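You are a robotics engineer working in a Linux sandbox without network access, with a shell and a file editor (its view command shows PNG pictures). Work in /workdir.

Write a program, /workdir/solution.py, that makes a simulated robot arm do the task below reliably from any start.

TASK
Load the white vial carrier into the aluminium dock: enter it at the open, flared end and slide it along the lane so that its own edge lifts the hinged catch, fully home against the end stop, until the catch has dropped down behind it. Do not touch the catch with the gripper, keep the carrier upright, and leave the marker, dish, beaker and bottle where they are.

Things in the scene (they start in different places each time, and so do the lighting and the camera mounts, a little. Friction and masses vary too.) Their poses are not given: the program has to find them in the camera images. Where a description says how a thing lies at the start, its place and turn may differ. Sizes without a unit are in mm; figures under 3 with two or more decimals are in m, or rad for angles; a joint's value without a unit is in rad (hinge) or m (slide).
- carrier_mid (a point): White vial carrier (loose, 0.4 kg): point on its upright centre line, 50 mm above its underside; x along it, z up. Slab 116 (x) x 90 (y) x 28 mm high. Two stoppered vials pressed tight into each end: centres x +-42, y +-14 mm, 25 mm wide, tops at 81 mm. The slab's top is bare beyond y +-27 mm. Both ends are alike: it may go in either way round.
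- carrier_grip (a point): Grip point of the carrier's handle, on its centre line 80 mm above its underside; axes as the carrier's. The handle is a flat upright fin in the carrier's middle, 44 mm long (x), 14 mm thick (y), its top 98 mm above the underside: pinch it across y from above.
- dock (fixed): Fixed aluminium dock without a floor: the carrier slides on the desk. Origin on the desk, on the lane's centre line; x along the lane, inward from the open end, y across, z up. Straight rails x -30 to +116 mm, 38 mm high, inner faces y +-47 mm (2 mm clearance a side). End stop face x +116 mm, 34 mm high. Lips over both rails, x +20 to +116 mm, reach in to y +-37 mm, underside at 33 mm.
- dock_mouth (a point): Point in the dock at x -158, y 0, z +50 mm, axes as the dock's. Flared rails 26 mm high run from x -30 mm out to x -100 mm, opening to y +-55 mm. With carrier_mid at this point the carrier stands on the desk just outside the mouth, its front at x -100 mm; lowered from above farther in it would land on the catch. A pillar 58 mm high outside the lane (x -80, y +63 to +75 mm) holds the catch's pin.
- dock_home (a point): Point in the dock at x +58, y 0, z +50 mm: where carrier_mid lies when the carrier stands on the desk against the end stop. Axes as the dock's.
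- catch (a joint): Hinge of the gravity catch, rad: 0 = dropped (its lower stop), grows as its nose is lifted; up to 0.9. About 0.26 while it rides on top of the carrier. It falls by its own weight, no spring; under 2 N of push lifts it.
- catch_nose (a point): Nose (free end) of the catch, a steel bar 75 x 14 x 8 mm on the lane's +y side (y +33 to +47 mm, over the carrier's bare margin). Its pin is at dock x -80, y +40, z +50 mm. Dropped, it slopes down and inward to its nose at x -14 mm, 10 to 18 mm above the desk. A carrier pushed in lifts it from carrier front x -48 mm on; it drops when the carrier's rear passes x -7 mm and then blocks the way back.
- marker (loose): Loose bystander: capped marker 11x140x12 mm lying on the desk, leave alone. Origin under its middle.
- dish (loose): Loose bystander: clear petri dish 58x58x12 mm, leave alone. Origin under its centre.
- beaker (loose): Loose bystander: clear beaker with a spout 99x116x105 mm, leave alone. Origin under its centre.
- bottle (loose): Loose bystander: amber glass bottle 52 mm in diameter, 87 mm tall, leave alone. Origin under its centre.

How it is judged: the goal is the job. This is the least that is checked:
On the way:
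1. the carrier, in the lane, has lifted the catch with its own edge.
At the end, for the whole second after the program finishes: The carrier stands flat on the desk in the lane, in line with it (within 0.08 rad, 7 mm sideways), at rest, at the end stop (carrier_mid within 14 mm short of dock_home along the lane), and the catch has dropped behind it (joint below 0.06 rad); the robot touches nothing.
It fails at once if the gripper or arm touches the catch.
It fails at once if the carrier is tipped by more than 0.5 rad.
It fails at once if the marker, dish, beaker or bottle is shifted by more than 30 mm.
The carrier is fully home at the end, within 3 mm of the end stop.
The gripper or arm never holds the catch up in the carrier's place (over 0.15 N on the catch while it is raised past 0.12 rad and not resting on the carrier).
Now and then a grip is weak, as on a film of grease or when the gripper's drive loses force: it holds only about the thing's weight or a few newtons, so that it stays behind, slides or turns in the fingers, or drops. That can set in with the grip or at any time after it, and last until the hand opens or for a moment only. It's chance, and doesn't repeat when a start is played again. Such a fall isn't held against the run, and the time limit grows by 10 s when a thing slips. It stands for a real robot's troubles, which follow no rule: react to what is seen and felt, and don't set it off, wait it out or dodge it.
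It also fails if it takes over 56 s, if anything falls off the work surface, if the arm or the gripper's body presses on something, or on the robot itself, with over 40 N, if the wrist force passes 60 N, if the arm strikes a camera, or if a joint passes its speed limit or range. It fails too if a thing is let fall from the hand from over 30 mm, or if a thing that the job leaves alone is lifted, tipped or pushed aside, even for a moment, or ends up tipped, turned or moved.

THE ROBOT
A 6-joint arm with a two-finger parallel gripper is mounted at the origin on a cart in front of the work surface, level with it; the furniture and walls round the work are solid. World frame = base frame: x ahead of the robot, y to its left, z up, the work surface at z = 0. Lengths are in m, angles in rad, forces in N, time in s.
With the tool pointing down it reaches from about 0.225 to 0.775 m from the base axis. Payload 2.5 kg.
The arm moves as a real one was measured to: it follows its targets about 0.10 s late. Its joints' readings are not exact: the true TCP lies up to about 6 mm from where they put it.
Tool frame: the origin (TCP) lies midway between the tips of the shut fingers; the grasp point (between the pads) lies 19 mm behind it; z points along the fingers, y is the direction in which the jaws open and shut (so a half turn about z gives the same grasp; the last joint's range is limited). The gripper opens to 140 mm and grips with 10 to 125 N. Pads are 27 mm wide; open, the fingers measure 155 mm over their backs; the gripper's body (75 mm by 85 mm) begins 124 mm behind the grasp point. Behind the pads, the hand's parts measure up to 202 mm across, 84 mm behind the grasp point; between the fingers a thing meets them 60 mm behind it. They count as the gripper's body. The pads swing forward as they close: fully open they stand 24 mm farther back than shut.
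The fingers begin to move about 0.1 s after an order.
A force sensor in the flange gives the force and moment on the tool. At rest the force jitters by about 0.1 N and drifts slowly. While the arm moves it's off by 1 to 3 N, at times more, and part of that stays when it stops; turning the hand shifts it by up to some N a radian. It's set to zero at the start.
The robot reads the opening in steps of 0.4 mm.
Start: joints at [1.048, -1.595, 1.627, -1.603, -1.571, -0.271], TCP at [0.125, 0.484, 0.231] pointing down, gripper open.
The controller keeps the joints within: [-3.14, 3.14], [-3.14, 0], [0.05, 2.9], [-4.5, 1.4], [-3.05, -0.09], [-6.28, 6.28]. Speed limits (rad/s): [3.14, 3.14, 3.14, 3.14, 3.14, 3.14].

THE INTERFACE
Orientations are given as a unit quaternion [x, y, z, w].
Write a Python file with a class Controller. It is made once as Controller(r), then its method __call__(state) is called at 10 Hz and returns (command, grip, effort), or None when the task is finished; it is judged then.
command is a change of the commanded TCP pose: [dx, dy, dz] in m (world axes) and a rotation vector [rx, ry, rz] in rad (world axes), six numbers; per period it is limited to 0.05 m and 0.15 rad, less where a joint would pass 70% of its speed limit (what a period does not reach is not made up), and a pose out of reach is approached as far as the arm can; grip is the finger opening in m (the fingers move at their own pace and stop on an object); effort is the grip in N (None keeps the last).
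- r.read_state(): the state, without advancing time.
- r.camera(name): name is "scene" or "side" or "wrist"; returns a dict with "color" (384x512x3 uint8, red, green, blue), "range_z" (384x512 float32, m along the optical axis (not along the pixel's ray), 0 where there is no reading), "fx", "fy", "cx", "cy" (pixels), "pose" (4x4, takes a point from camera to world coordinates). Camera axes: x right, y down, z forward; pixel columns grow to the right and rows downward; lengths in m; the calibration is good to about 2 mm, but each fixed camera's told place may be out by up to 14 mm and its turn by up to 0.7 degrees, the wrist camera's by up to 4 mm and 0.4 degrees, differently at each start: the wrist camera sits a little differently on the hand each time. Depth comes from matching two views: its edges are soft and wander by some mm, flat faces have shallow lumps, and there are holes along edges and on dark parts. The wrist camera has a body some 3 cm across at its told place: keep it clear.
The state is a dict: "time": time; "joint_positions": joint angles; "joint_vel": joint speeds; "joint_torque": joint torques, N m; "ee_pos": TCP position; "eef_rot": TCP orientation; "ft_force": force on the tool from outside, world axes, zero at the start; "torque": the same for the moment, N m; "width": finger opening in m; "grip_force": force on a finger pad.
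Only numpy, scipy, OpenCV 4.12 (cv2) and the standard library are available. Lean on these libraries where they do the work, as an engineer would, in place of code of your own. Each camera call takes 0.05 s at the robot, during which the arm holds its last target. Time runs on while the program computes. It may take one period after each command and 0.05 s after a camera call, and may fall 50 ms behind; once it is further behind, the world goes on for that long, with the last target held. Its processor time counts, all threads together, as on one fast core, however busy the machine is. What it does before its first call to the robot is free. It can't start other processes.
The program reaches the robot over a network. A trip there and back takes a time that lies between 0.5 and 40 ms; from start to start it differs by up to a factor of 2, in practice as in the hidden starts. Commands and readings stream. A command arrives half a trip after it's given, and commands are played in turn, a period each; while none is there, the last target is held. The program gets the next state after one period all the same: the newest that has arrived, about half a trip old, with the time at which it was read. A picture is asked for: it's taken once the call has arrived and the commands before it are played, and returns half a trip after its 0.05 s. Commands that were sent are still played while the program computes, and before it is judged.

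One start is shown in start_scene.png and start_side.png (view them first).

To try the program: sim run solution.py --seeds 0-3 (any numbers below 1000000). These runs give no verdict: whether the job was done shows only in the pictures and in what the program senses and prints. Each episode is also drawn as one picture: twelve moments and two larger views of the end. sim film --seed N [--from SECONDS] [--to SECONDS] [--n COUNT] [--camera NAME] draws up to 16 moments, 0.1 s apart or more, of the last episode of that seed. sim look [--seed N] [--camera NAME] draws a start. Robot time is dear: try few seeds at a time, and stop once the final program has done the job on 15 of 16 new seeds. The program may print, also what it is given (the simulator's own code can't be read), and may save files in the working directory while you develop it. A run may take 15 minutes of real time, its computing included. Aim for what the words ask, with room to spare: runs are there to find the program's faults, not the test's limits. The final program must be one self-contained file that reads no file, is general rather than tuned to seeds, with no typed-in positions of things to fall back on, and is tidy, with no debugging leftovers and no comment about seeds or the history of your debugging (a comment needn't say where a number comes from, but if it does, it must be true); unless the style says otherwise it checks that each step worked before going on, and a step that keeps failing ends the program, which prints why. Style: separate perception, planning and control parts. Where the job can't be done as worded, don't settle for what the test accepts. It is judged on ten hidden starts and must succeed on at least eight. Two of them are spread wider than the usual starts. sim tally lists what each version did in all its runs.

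View /workdir/start_scene.png

View /workdir/start_side.png

```bash
cd /workdir; ls -la; sim --help; sim run --help; sim look --help; sim film --help; nproc; python3 -c "import matplotlib; print('mpl')"
```

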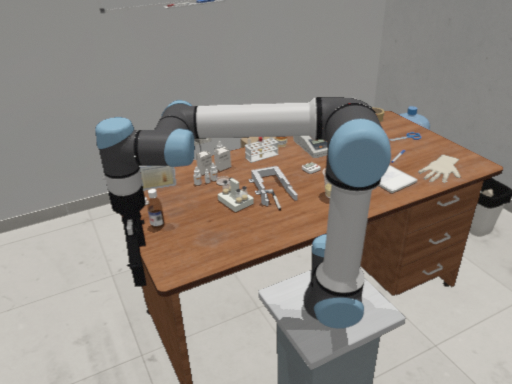

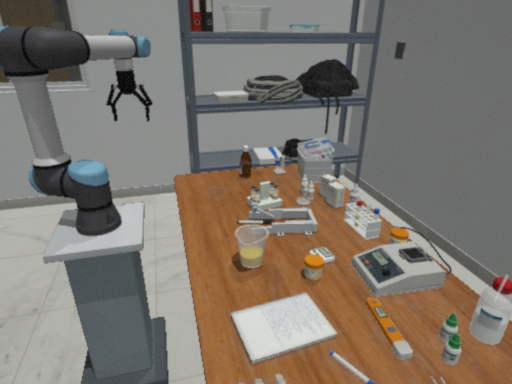

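```text
total 536
drwxr-xr-x  3 agent agent   4096 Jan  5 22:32 .
drwxr-xr-x 23 root  root    4096 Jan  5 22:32 ..
drwxr-xr-x  2 agent agent   4096 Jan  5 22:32 pics
-rw-r--r--  1 agent agent 233533 Jan  1  1970 start_scene.png
-rw-r--r--  1 agent agent 297624 Jan  1  1970 start_side.png
usage: sim [-h] {run,look,film,tally} ...

positional arguments:
  {run,look,film,tally}

options:
  -h, --help            show this help message and exit
usage: sim run [-h] [--seeds SEEDS] [--film] program

positional arguments:
  program

options:
  -h, --help     show this help message and exit
  --seeds SEEDS
  --film
usage: sim look [-h] [--seed SEED] [--camera CAMERA]

options:
  -h, --help       show this help message and exit
  --seed SEED
  --camera CAMERA
usage: sim film [-h] [--seed SEED] [--from START] [--to STOP] [--n N]
                [--camera CAMERA]

options:
  -h, --help       show this help message and exit
  --seed SEED
  --from START
  --to STOP
  --n N
  --camera CAMERA
4
Traceback (most recent call last):
  File "<string>", line 1, in <module>
    import matplotlib; print('mpl')
    ^^^^^^^^^^^^^^^^^
ModuleNotFoundError: No module named 'matplotlib'
```

```bash
cd /workdir; for s in 1 2 3 4 5 6; do sim look --seed $s; done; sim look --seed 1 --camera wrist; ls pics; sim tally; python3 -c "import cv2,scipy,numpy;print(cv2.__version__,scipy.__version__,numpy.__version__)"
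```

```text
picture: /workdir/pics/look_1.png
picture: /workdir/pics/look_2.png
picture: /workdir/pics/look_3.png
picture: /workdir/pics/look_4.png
picture: /workdir/pics/look_5.png
picture: /workdir/pics/look_6.png
picture: /workdir/pics/look_7.png
look_1.png
look_2.png
look_3.png
look_4.png
look_5.png
look_6.png
look_7.png
no runs yet
4.12.0 1.16.1 2.3.5
```

```bash
cd /workdir; python3 -c "
import cv2,numpy as np
ims=[cv2.imread(f'pics/look_{i}.png') for i in range(1,8)]
print([i.shape for i in ims])
cv2.imwrite('m.png',np.vstack([np.hstack(ims[0:2]),np.hstack(ims[2:4]),np.hstack(ims[4:6])]))"
```

View /workdir/m.png

View /workdir/pics/look_7.png

```text
[(384, 512, 3), (384, 512, 3), (384, 512, 3), (384, 512, 3), (384, 512, 3), (384, 512, 3), (384, 512, 3)]
```

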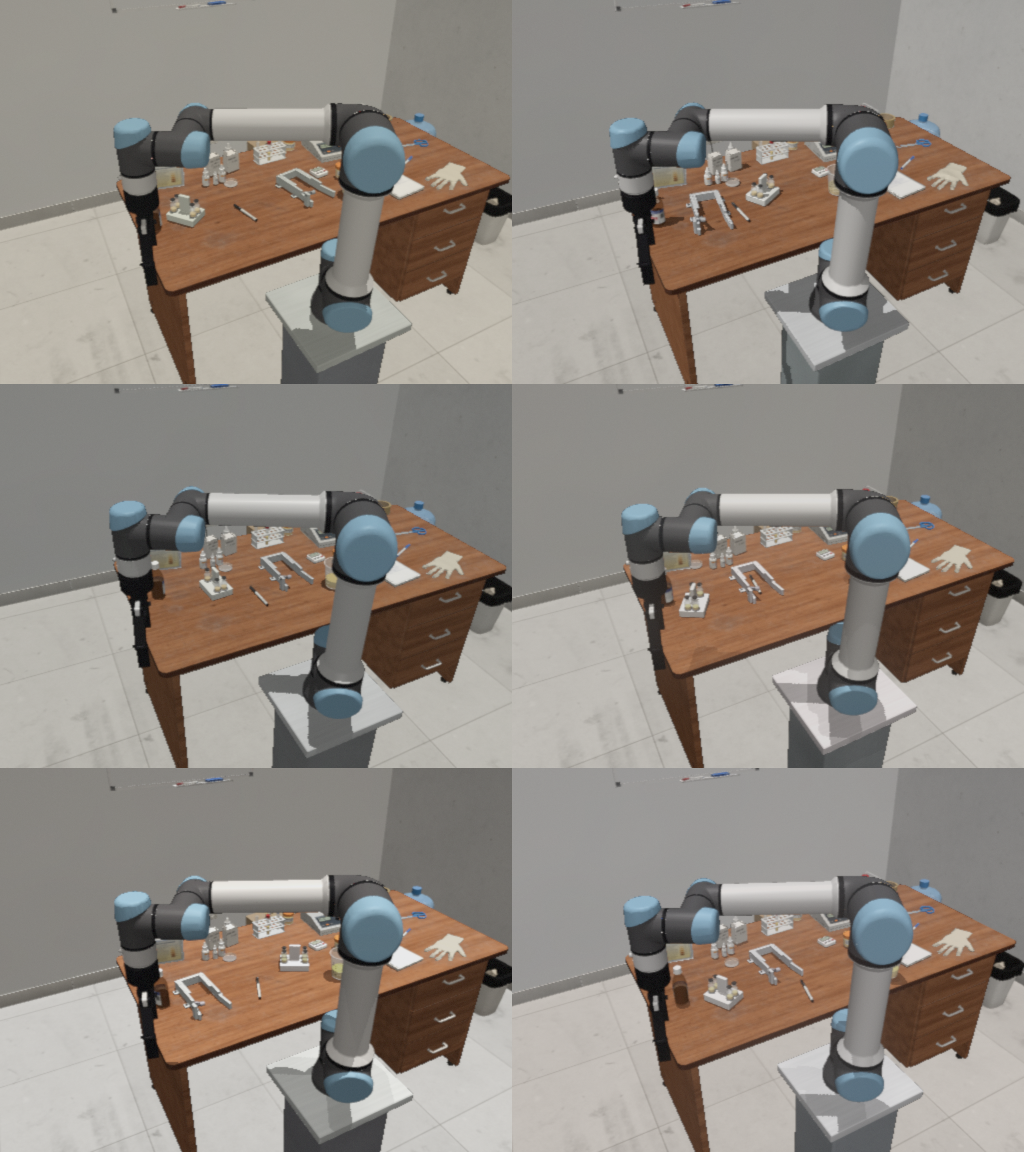

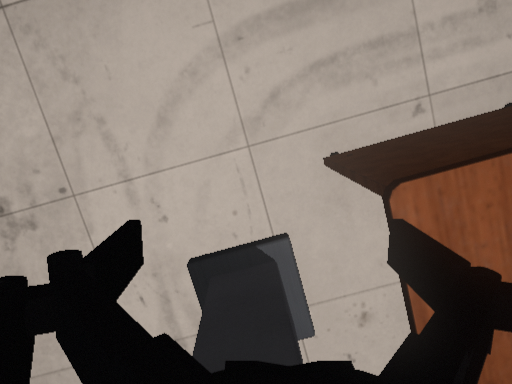

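```bash
cd /workdir; mkdir -p data; cat > collect.py <<'E'
import numpy as np, pickle, time, os
from scipy.spatial.transform import Rotation as R
np.set_printoptions(precision=4,suppress=True)
class Controller:
    def __init__(s,r):
        s.r=r; s.g=s.run(); s.d=[]
    def __call__(s,st):
        s.st=st
        return next(s.g,None)
    def snap(s,*names):
        for n in names: s.d.append((n,s.r.camera(n),s.r.read_state()))
    def move(s,p,Rt,n):
        p0,R0=s.p.copy(),s.R
        rv=(Rt*R0.inv()).as_rotvec()
        for i in range(1,n+1):
            u=i/n;u=u*u*(3-2*u)
            pn=p0+u*(np.array(p)-p0);Rn=R.from_rotvec(rv*u)*R0
            c=np.r_[pn-s.p,(Rn*s.R.inv()).as_rotvec()];s.p,s.R=pn,Rn
            yield c,0.14,None
        for i in range(5): yield np.zeros(6),0.14,None
        print(s.p,s.st)
    def run(s):
        print(s.st)
        s.p=np.array(s.st['ee_pos']);s.R=R.from_quat(s.st['eef_rot'])
        s.snap('scene','side','wrist')
        T=np.eye(4);T[:3,:3]=s.R.as_matrix();T[:3,3]=s.p
        print(T)
        for n,c,_ in s.d: print(n,c['pose'],c['fx'],c['fy'],c['cx'],c['cy'])
        print(np.linalg.inv(T)@s.d[2][1]['pose'])
        Rt=R.from_rotvec([0,0,-1.319])*s.R
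        yield from s.move([0.42,0.15,0.3],Rt,20)
        s.snap('scene','side','wrist')
        pickle.dump(s.d,open('data/c%d.pkl'%len(os.listdir('data')),'wb'))
E
sim run collect.py --seeds 1; ls data
```

```text
seed 1: ran (4.33 s)
  peaks (forces smoothed over 0.04 s; joint_speed as a share of its limit): {'wrist_N': 0.91, 'joint_speed': 0.26}
  printed:
    {'time': 0.0, 'joint_positions': array([ 1.0477, -1.5945,  1.6272, -1.6035, -1.5708, -0.2713]), 'joint_vel': array([-0.001 ,  0.0004, -0.0025,  0.    ,  0.0026,  0.0021]), 'joint_torque': array([  0.0318, -22.4867, -23.7098,  -2.6845,   0.022 ,   0.0302]), 'ee_pos': array([0.1246, 0.4842, 0.2312]), 'eef_rot': array([ 0.7903,  0.6127,  0.    , -0.    ]), 'ft_force': array([0., 0., 0.]), 'torque': array([0.0107, 0.0071, 0.004 ]), 'grip_force': 0.0, 'width': 0.13986}
    [[ 0.2491  0.9685  0.      0.1246]
     [ 0.9685 -0.2491  0.      0.4842]
     [ 0.      0.     -1.      0.2312]
     [ 0.      0.      0.      1.    ]]
    scene [[-0.4477 -0.4705  0.7604 -0.7751]
     [-0.8941  0.2438 -0.3756  0.6362]
     [-0.0087 -0.8481 -0.5298  1.0169]
     [ 0.      0.      0.      1.    ]] 466.54919938836 466.54919938836 259.83008332056806 189.38329420424245
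    side [[ 0.9602 -0.1376  0.243   0.2445]
     [-0.279  -0.4344  0.8564 -1.2037]
     [-0.0122 -0.8901 -0.4555  0.652 ]
     [ 0.      0.      0.      1.    ]] 350.11429963744445 350.11429963744445 255.20105376440088 195.21297511577
    wrist [[ 0.9686 -0.2436 -0.0491  0.1284]
     [-0.2485 -0.949  -0.194   0.5517]
     [ 0.0006  0.2001 -0.9798  0.4533]
     [ 0.      0.      0.      1.    ]] 366.84322043679543 366.84322043679543 248.35578449541177 194.1468483823151
    [[ 0.0006 -0.9798 -0.2001  0.0663]
     [ 1.      0.0005  0.0007 -0.0131]
     [-0.0006 -0.2001  0.9798 -0.2221]
     [ 0.      0.      0.      1.    ]]
    [0.42 0.15 0.3 ] {'time': 2.75, 'joint_positions': array([ 0.0378, -1.7171,  1.5624, -1.4161, -1.5708,  0.0378]), 'joint_vel': array([ 0.0009, -0.0037,  0.0011, -0.0015, -0.0022, -0.0002]), 'joint_torque': array([  0.0492, -16.7558, -23.449 ,  -2.6431,  -0.0381,   0.0359]), 'ee_pos': array([0.42, 0.15, 0.3 ]), 'eef_rot': array([ 1., -0., -0., -0.]), 'ft_force': array([-7.1593,  0.792 , -0.284 ]), 'torque': array([ 0.0175,  0.0452, -0.0218]), 'grip_force': 0.0, 'width': 0.13986}
seed 1 drawn, picture: /workdir/pics/film_1_1.png
1 run
c0.pkl
```

```bash
cd /workdir; cat > viz.py <<'E'
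import numpy as np,cv2,pickle,sys
def cloud(c):
    z=c['range_z'];v,u=np.mgrid[:384,:512]
    P=np.stack([(u-c['cx'])/c['fx']*z,(v-c['cy'])/c['fy']*z,z],-1)
    return P@c['pose'][:3,:3].T+c['pose'][:3,3],z>0
def show(c):
    P,ok=cloud(c)
    h=cv2.applyColorMap(np.clip((P[...,2]+.01)/.12*255,0,255).astype(np.uint8),cv2.COLORMAP_TURBO);h[~ok]=0
    return np.hstack([c['color'][...,::-1],h])
if __name__=='__main__':
    d=pickle.load(open(sys.argv[1],'rb'))
    im=np.vstack([show(d[int(i)][1]) for i in sys.argv[2:]])
    cv2.imwrite('m.png',cv2.resize(im,None,fx=1.6,fy=1.6))
E
python3 viz.py data/c0.pkl 0 1 5
```

View /workdir/m.png

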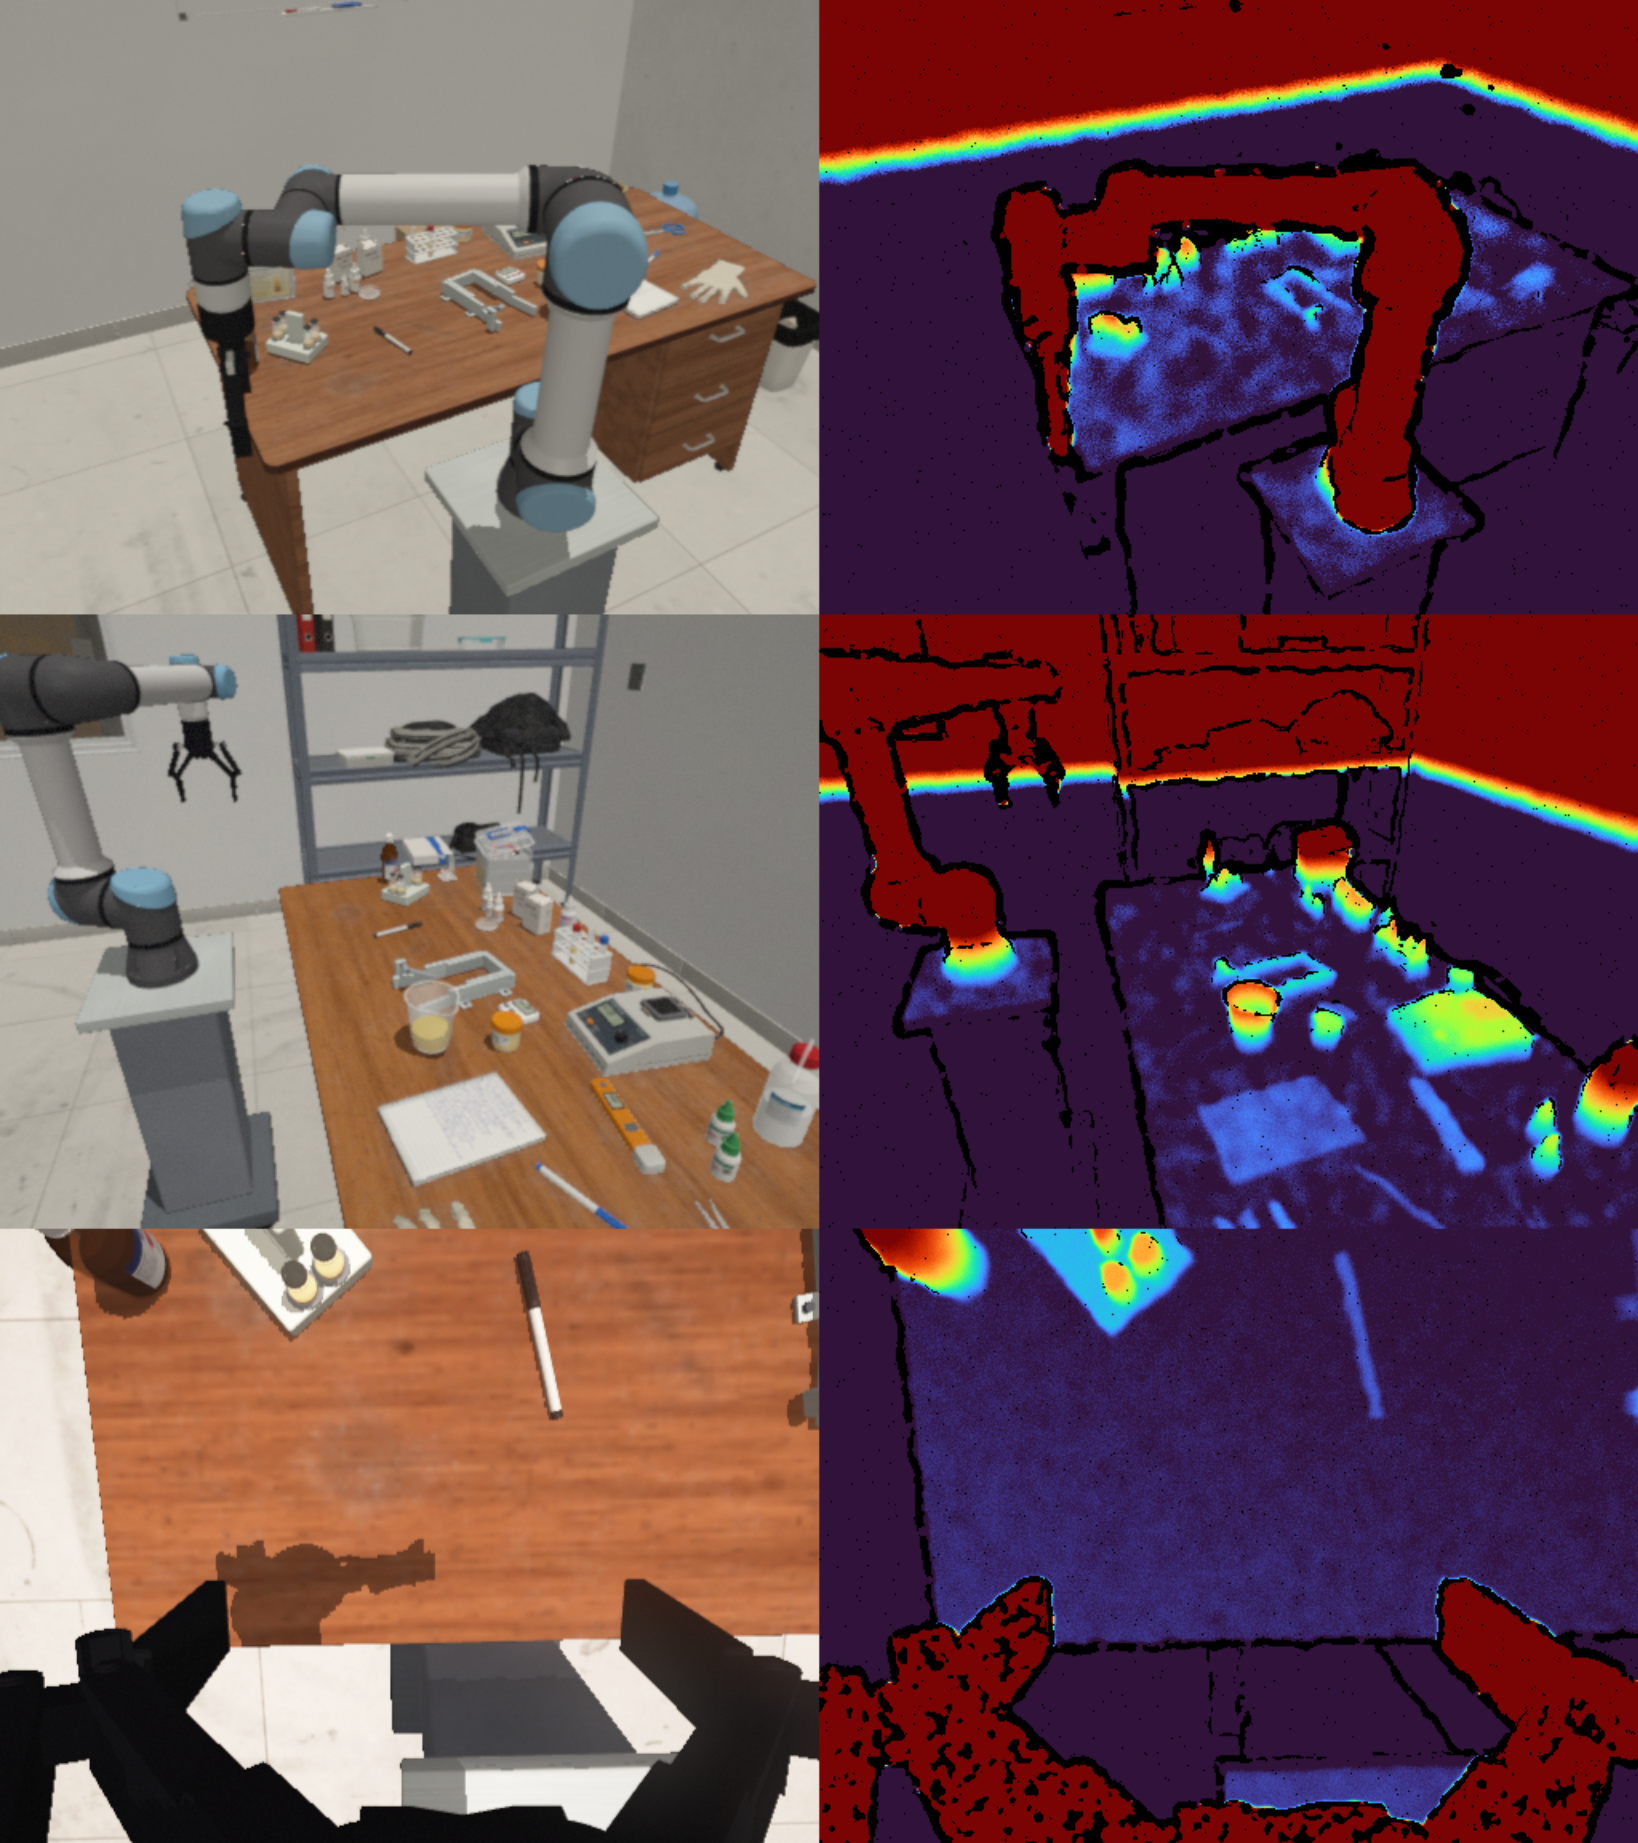

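```bash
cd /workdir; python3 - <<'E'
s=open('collect.py').read()
i=s.index("        print(s.st)\n        s.p=")
s=s[:i].replace("print(s.p,s.st)","print(s.p,s.st['ee_pos'],s.st['ft_force'],s.st['joint_positions'])")+'''        s.p=np.array(s.st['ee_pos']);s.R=R.from_quat(s.st['eef_rot'])
        s.snap('scene','side')
        D=R.from_quat([1,0,0,0]);Rt=R.from_rotvec([0,-0.3,0])*D
        yield from s.move([0.55,0.25,0.36],Rt,20)
        s.snap('wrist')
        yield from s.move([0.55,-0.12,0.36],Rt,12)
        s.snap('wrist')
        yield from s.move([0.6,-0.2,0.15],D,12)
        s.snap('wrist')
        yield from s.move([0.6,0.3,0.15],D,15)
        s.snap('wrist')
        pickle.dump(s.d,open('data/c%d.pkl'%len(os.listdir('data')),'wb'))
'''
open('collect.py','w').write(s)
E
sim run collect.py --seeds 1; python3 viz.py data/c1.pkl 2 3 4 5
```

View /workdir/m.png

```text
seed 1: ran (9.75 s)
  peaks (forces smoothed over 0.04 s; joint_speed as a share of its limit): {'wrist_N': 1.83, 'joint_speed': 0.33}
  printed:
    [0.55 0.25 0.36] [0.55 0.25 0.36] [-8.5736  0.6299 -1.599 ] [ 0.2445 -1.5368  1.352  -1.6776 -1.6424  0.234 ]
    [ 0.55 -0.12  0.36] [ 0.55 -0.12  0.36] [-8.1517  0.6128 -1.2628] [-0.5544 -1.6573  1.4605 -1.6311 -1.4146 -0.5341]
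    [ 0.6  -0.2   0.15] [ 0.6  -0.2   0.15] [-7.3626  0.7443  0.4889] [-0.5352 -1.2527  1.4395 -1.7576 -1.5708 -0.5352]
    [0.6  0.3  0.15] [0.6  0.3  0.15] [-6.5662 -0.2859  0.2848] [ 0.2625 -1.16    1.3105 -1.7213 -1.5708  0.2625]
seed 1 drawn, picture: /workdir/pics/film_2_1.png
1 run
```

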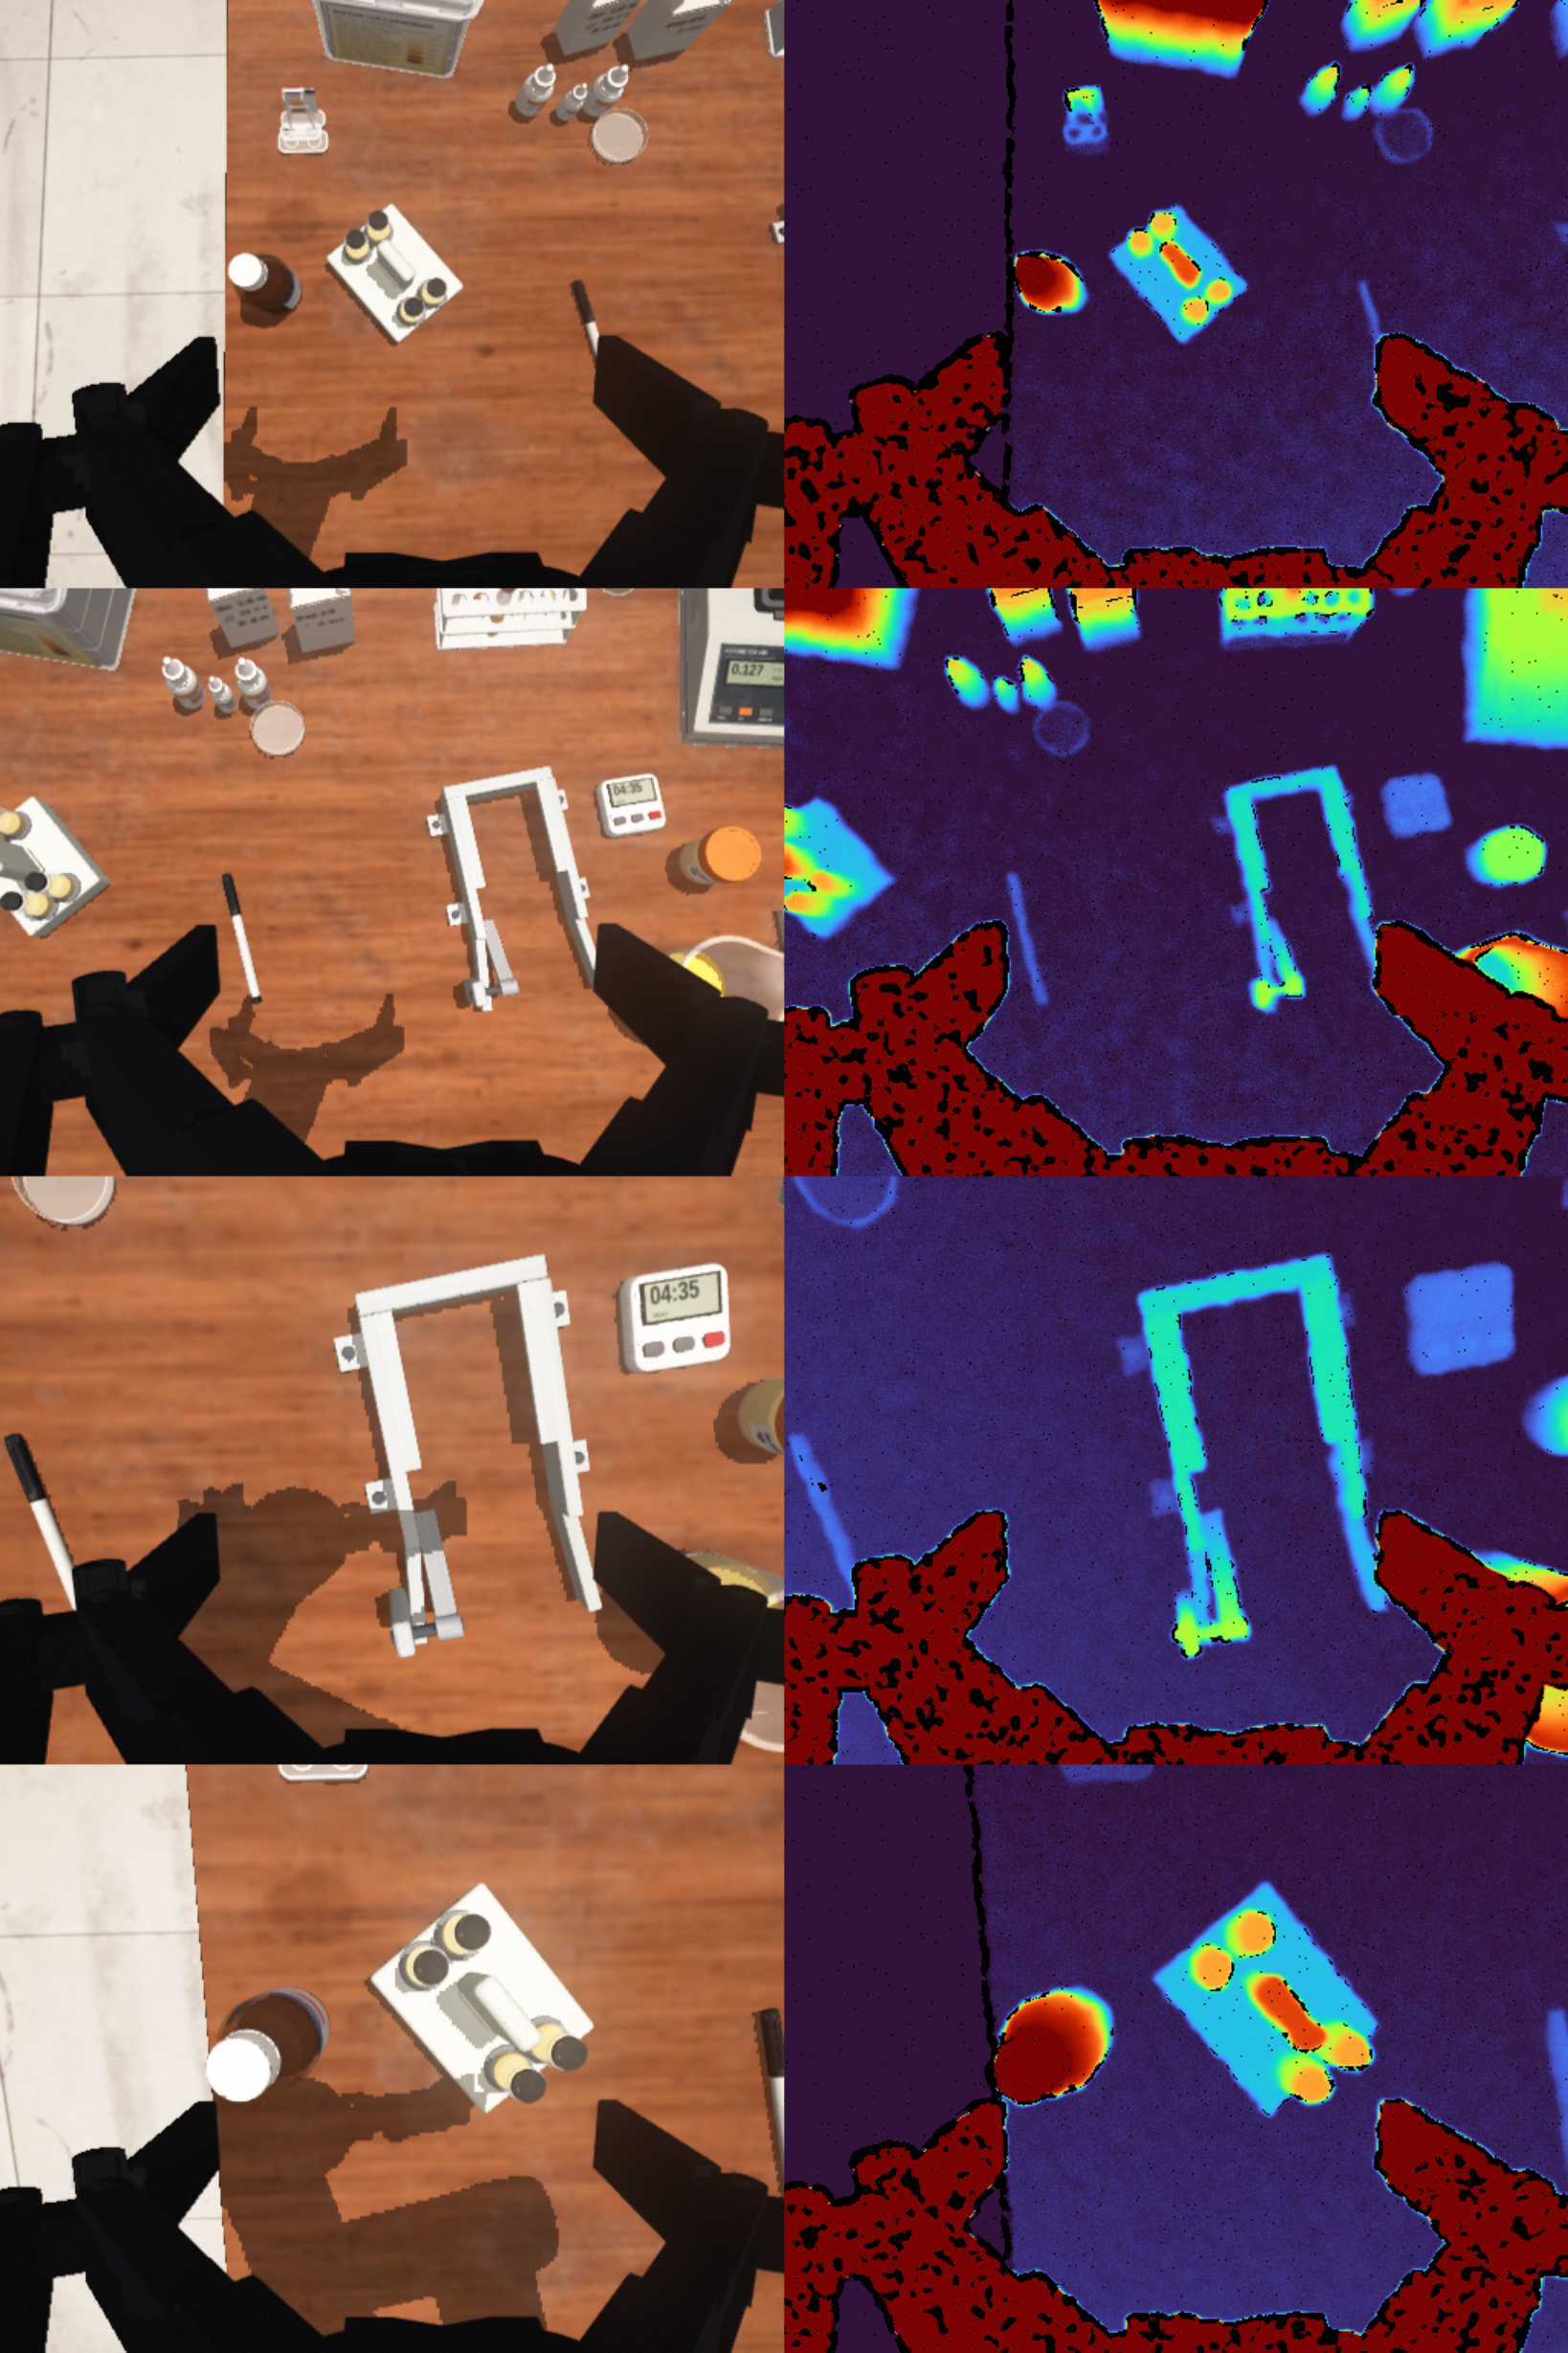

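```bash
cd /workdir; cat > meas.py <<'E'
from viz import *
from scipy.spatial.transform import Rotation as R
d=pickle.load(open('data/c1.pkl','rb'))
def level(c):
    P,ok=cloud(c);Q=P[ok];m=abs(Q[:,2])<.015
    for t in(.006,.003,.002):
        a=np.linalg.lstsq(np.c_[Q[m,:2],np.ones(m.sum())],Q[m,2],rcond=None)[0];e=Q[:,2]-Q[:,:2]@a[:2]-a[2];m=abs(e)<t
    T=c['pose'].copy();n=np.r_[-a[:2],1];n/=np.linalg.norm(n)
    h=(T[2,3]-T[:2,3]@a[:2]-a[2])*n[2]
    print(a,e[m].std(),T[2,3],h)
    T[:3,:3]=R.from_rotvec(np.cross(n,[0,0,1])).as_matrix()@T[:3,:3];T[2,3]=h;c['pose']=T
for x in d: level(x[1])
def ortho(c,o,yaw,z):
    y,x=np.mgrid[.1:-.1:-.00025,-.15:.15:.00025]
    W=np.stack([o[0]+np.cos(yaw)*x-np.sin(yaw)*y,o[1]+np.sin(yaw)*x+np.cos(yaw)*y,0*x+z],-1)
    C=(W-c['pose'][:3,3])@c['pose'][:3,:3]
    u=(C[...,0]/C[...,2]*c['fx']+c['cx']).astype('f4');v=(C[...,1]/C[...,2]*c['fy']+c['cy']).astype('f4')
    s=show(c);o=[cv2.remap(np.ascontiguousarray(i),u,v,1) for i in(s[:,:512],s[:,512:])]
    for i in o: i[::40,::2]=(255,0,0);i[::2,::40]=(255,0,0);i[400]=0;i[:,600]=0
    return np.vstack(o)
c=d[4][1];P,ok=cloud(c);m=ok&(abs(P[...,2]-.036)<.005);m[180:]=0;m[:,400:]=0
r=cv2.minAreaRect(P[m][:,:2].astype('f4')*1000);print(r,np.median(P[m][:,2]))
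yaw=np.radians(r[2]);o=np.array(r[0])/1000+(r[1][0]/2000-.126)*np.array([np.cos(yaw),np.sin(yaw)]);print(o,yaw)
cv2.imwrite('m.png',ortho(c,o,yaw,.038))
P,ok=cloud(d[5][1]);print(P[195,158],P[160,328],P[130,277],P[100,315])
P,ok=cloud(d[1][1]);m=ok&(abs(P[...,2])<.006)&(P[...,0]>.2)&(abs(P[...,1])<.6);print(np.percentile(P[m],[.2,99.8],axis=0))
E
python3 meas.py
```

View /workdir/m.png

```text
[ 0.00372183  0.00176155 -0.00733788] 0.0011391294097504235 1.0168766176369635 1.0259699181833715
[-0.0013721   0.0009498  -0.00783692] 0.0011025510852202517 0.6519948526858262 0.6613096028799194
[-0.01017581 -0.0042972  -0.00285841] 0.0009447799735786699 0.5917574826853593 0.6012833754365593
[-0.00668824  0.00213615 -0.00509776] 0.0009458080243925235 0.5917577689388739 0.600732534416749
[-0.00675169  0.0082404  -0.00190693] 0.0007808449278165204 0.3720742651215311 0.37999880599154673
[-0.01050544  0.00206064 -0.00200072] 0.0007739016358975172 0.372074724498592 0.38040856029802295
((660.236083984375, -242.70236206054688), (118.0308609008789, 116.6041259765625), 10.595749855041504) 0.038357975231510855
[ 0.59439367 -0.25501938] 0.18493072168818614
[0.62160645 0.36974278 0.15194028] [0.638641   0.25113956 0.09896919] [0.66102218 0.28934072 0.08230293] [0.68512123 0.25745231 0.06966036]
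[[ 0.29825212 -0.59909912 -0.00595559]
 [ 2.07293439  0.46493763  0.00585593]]
```

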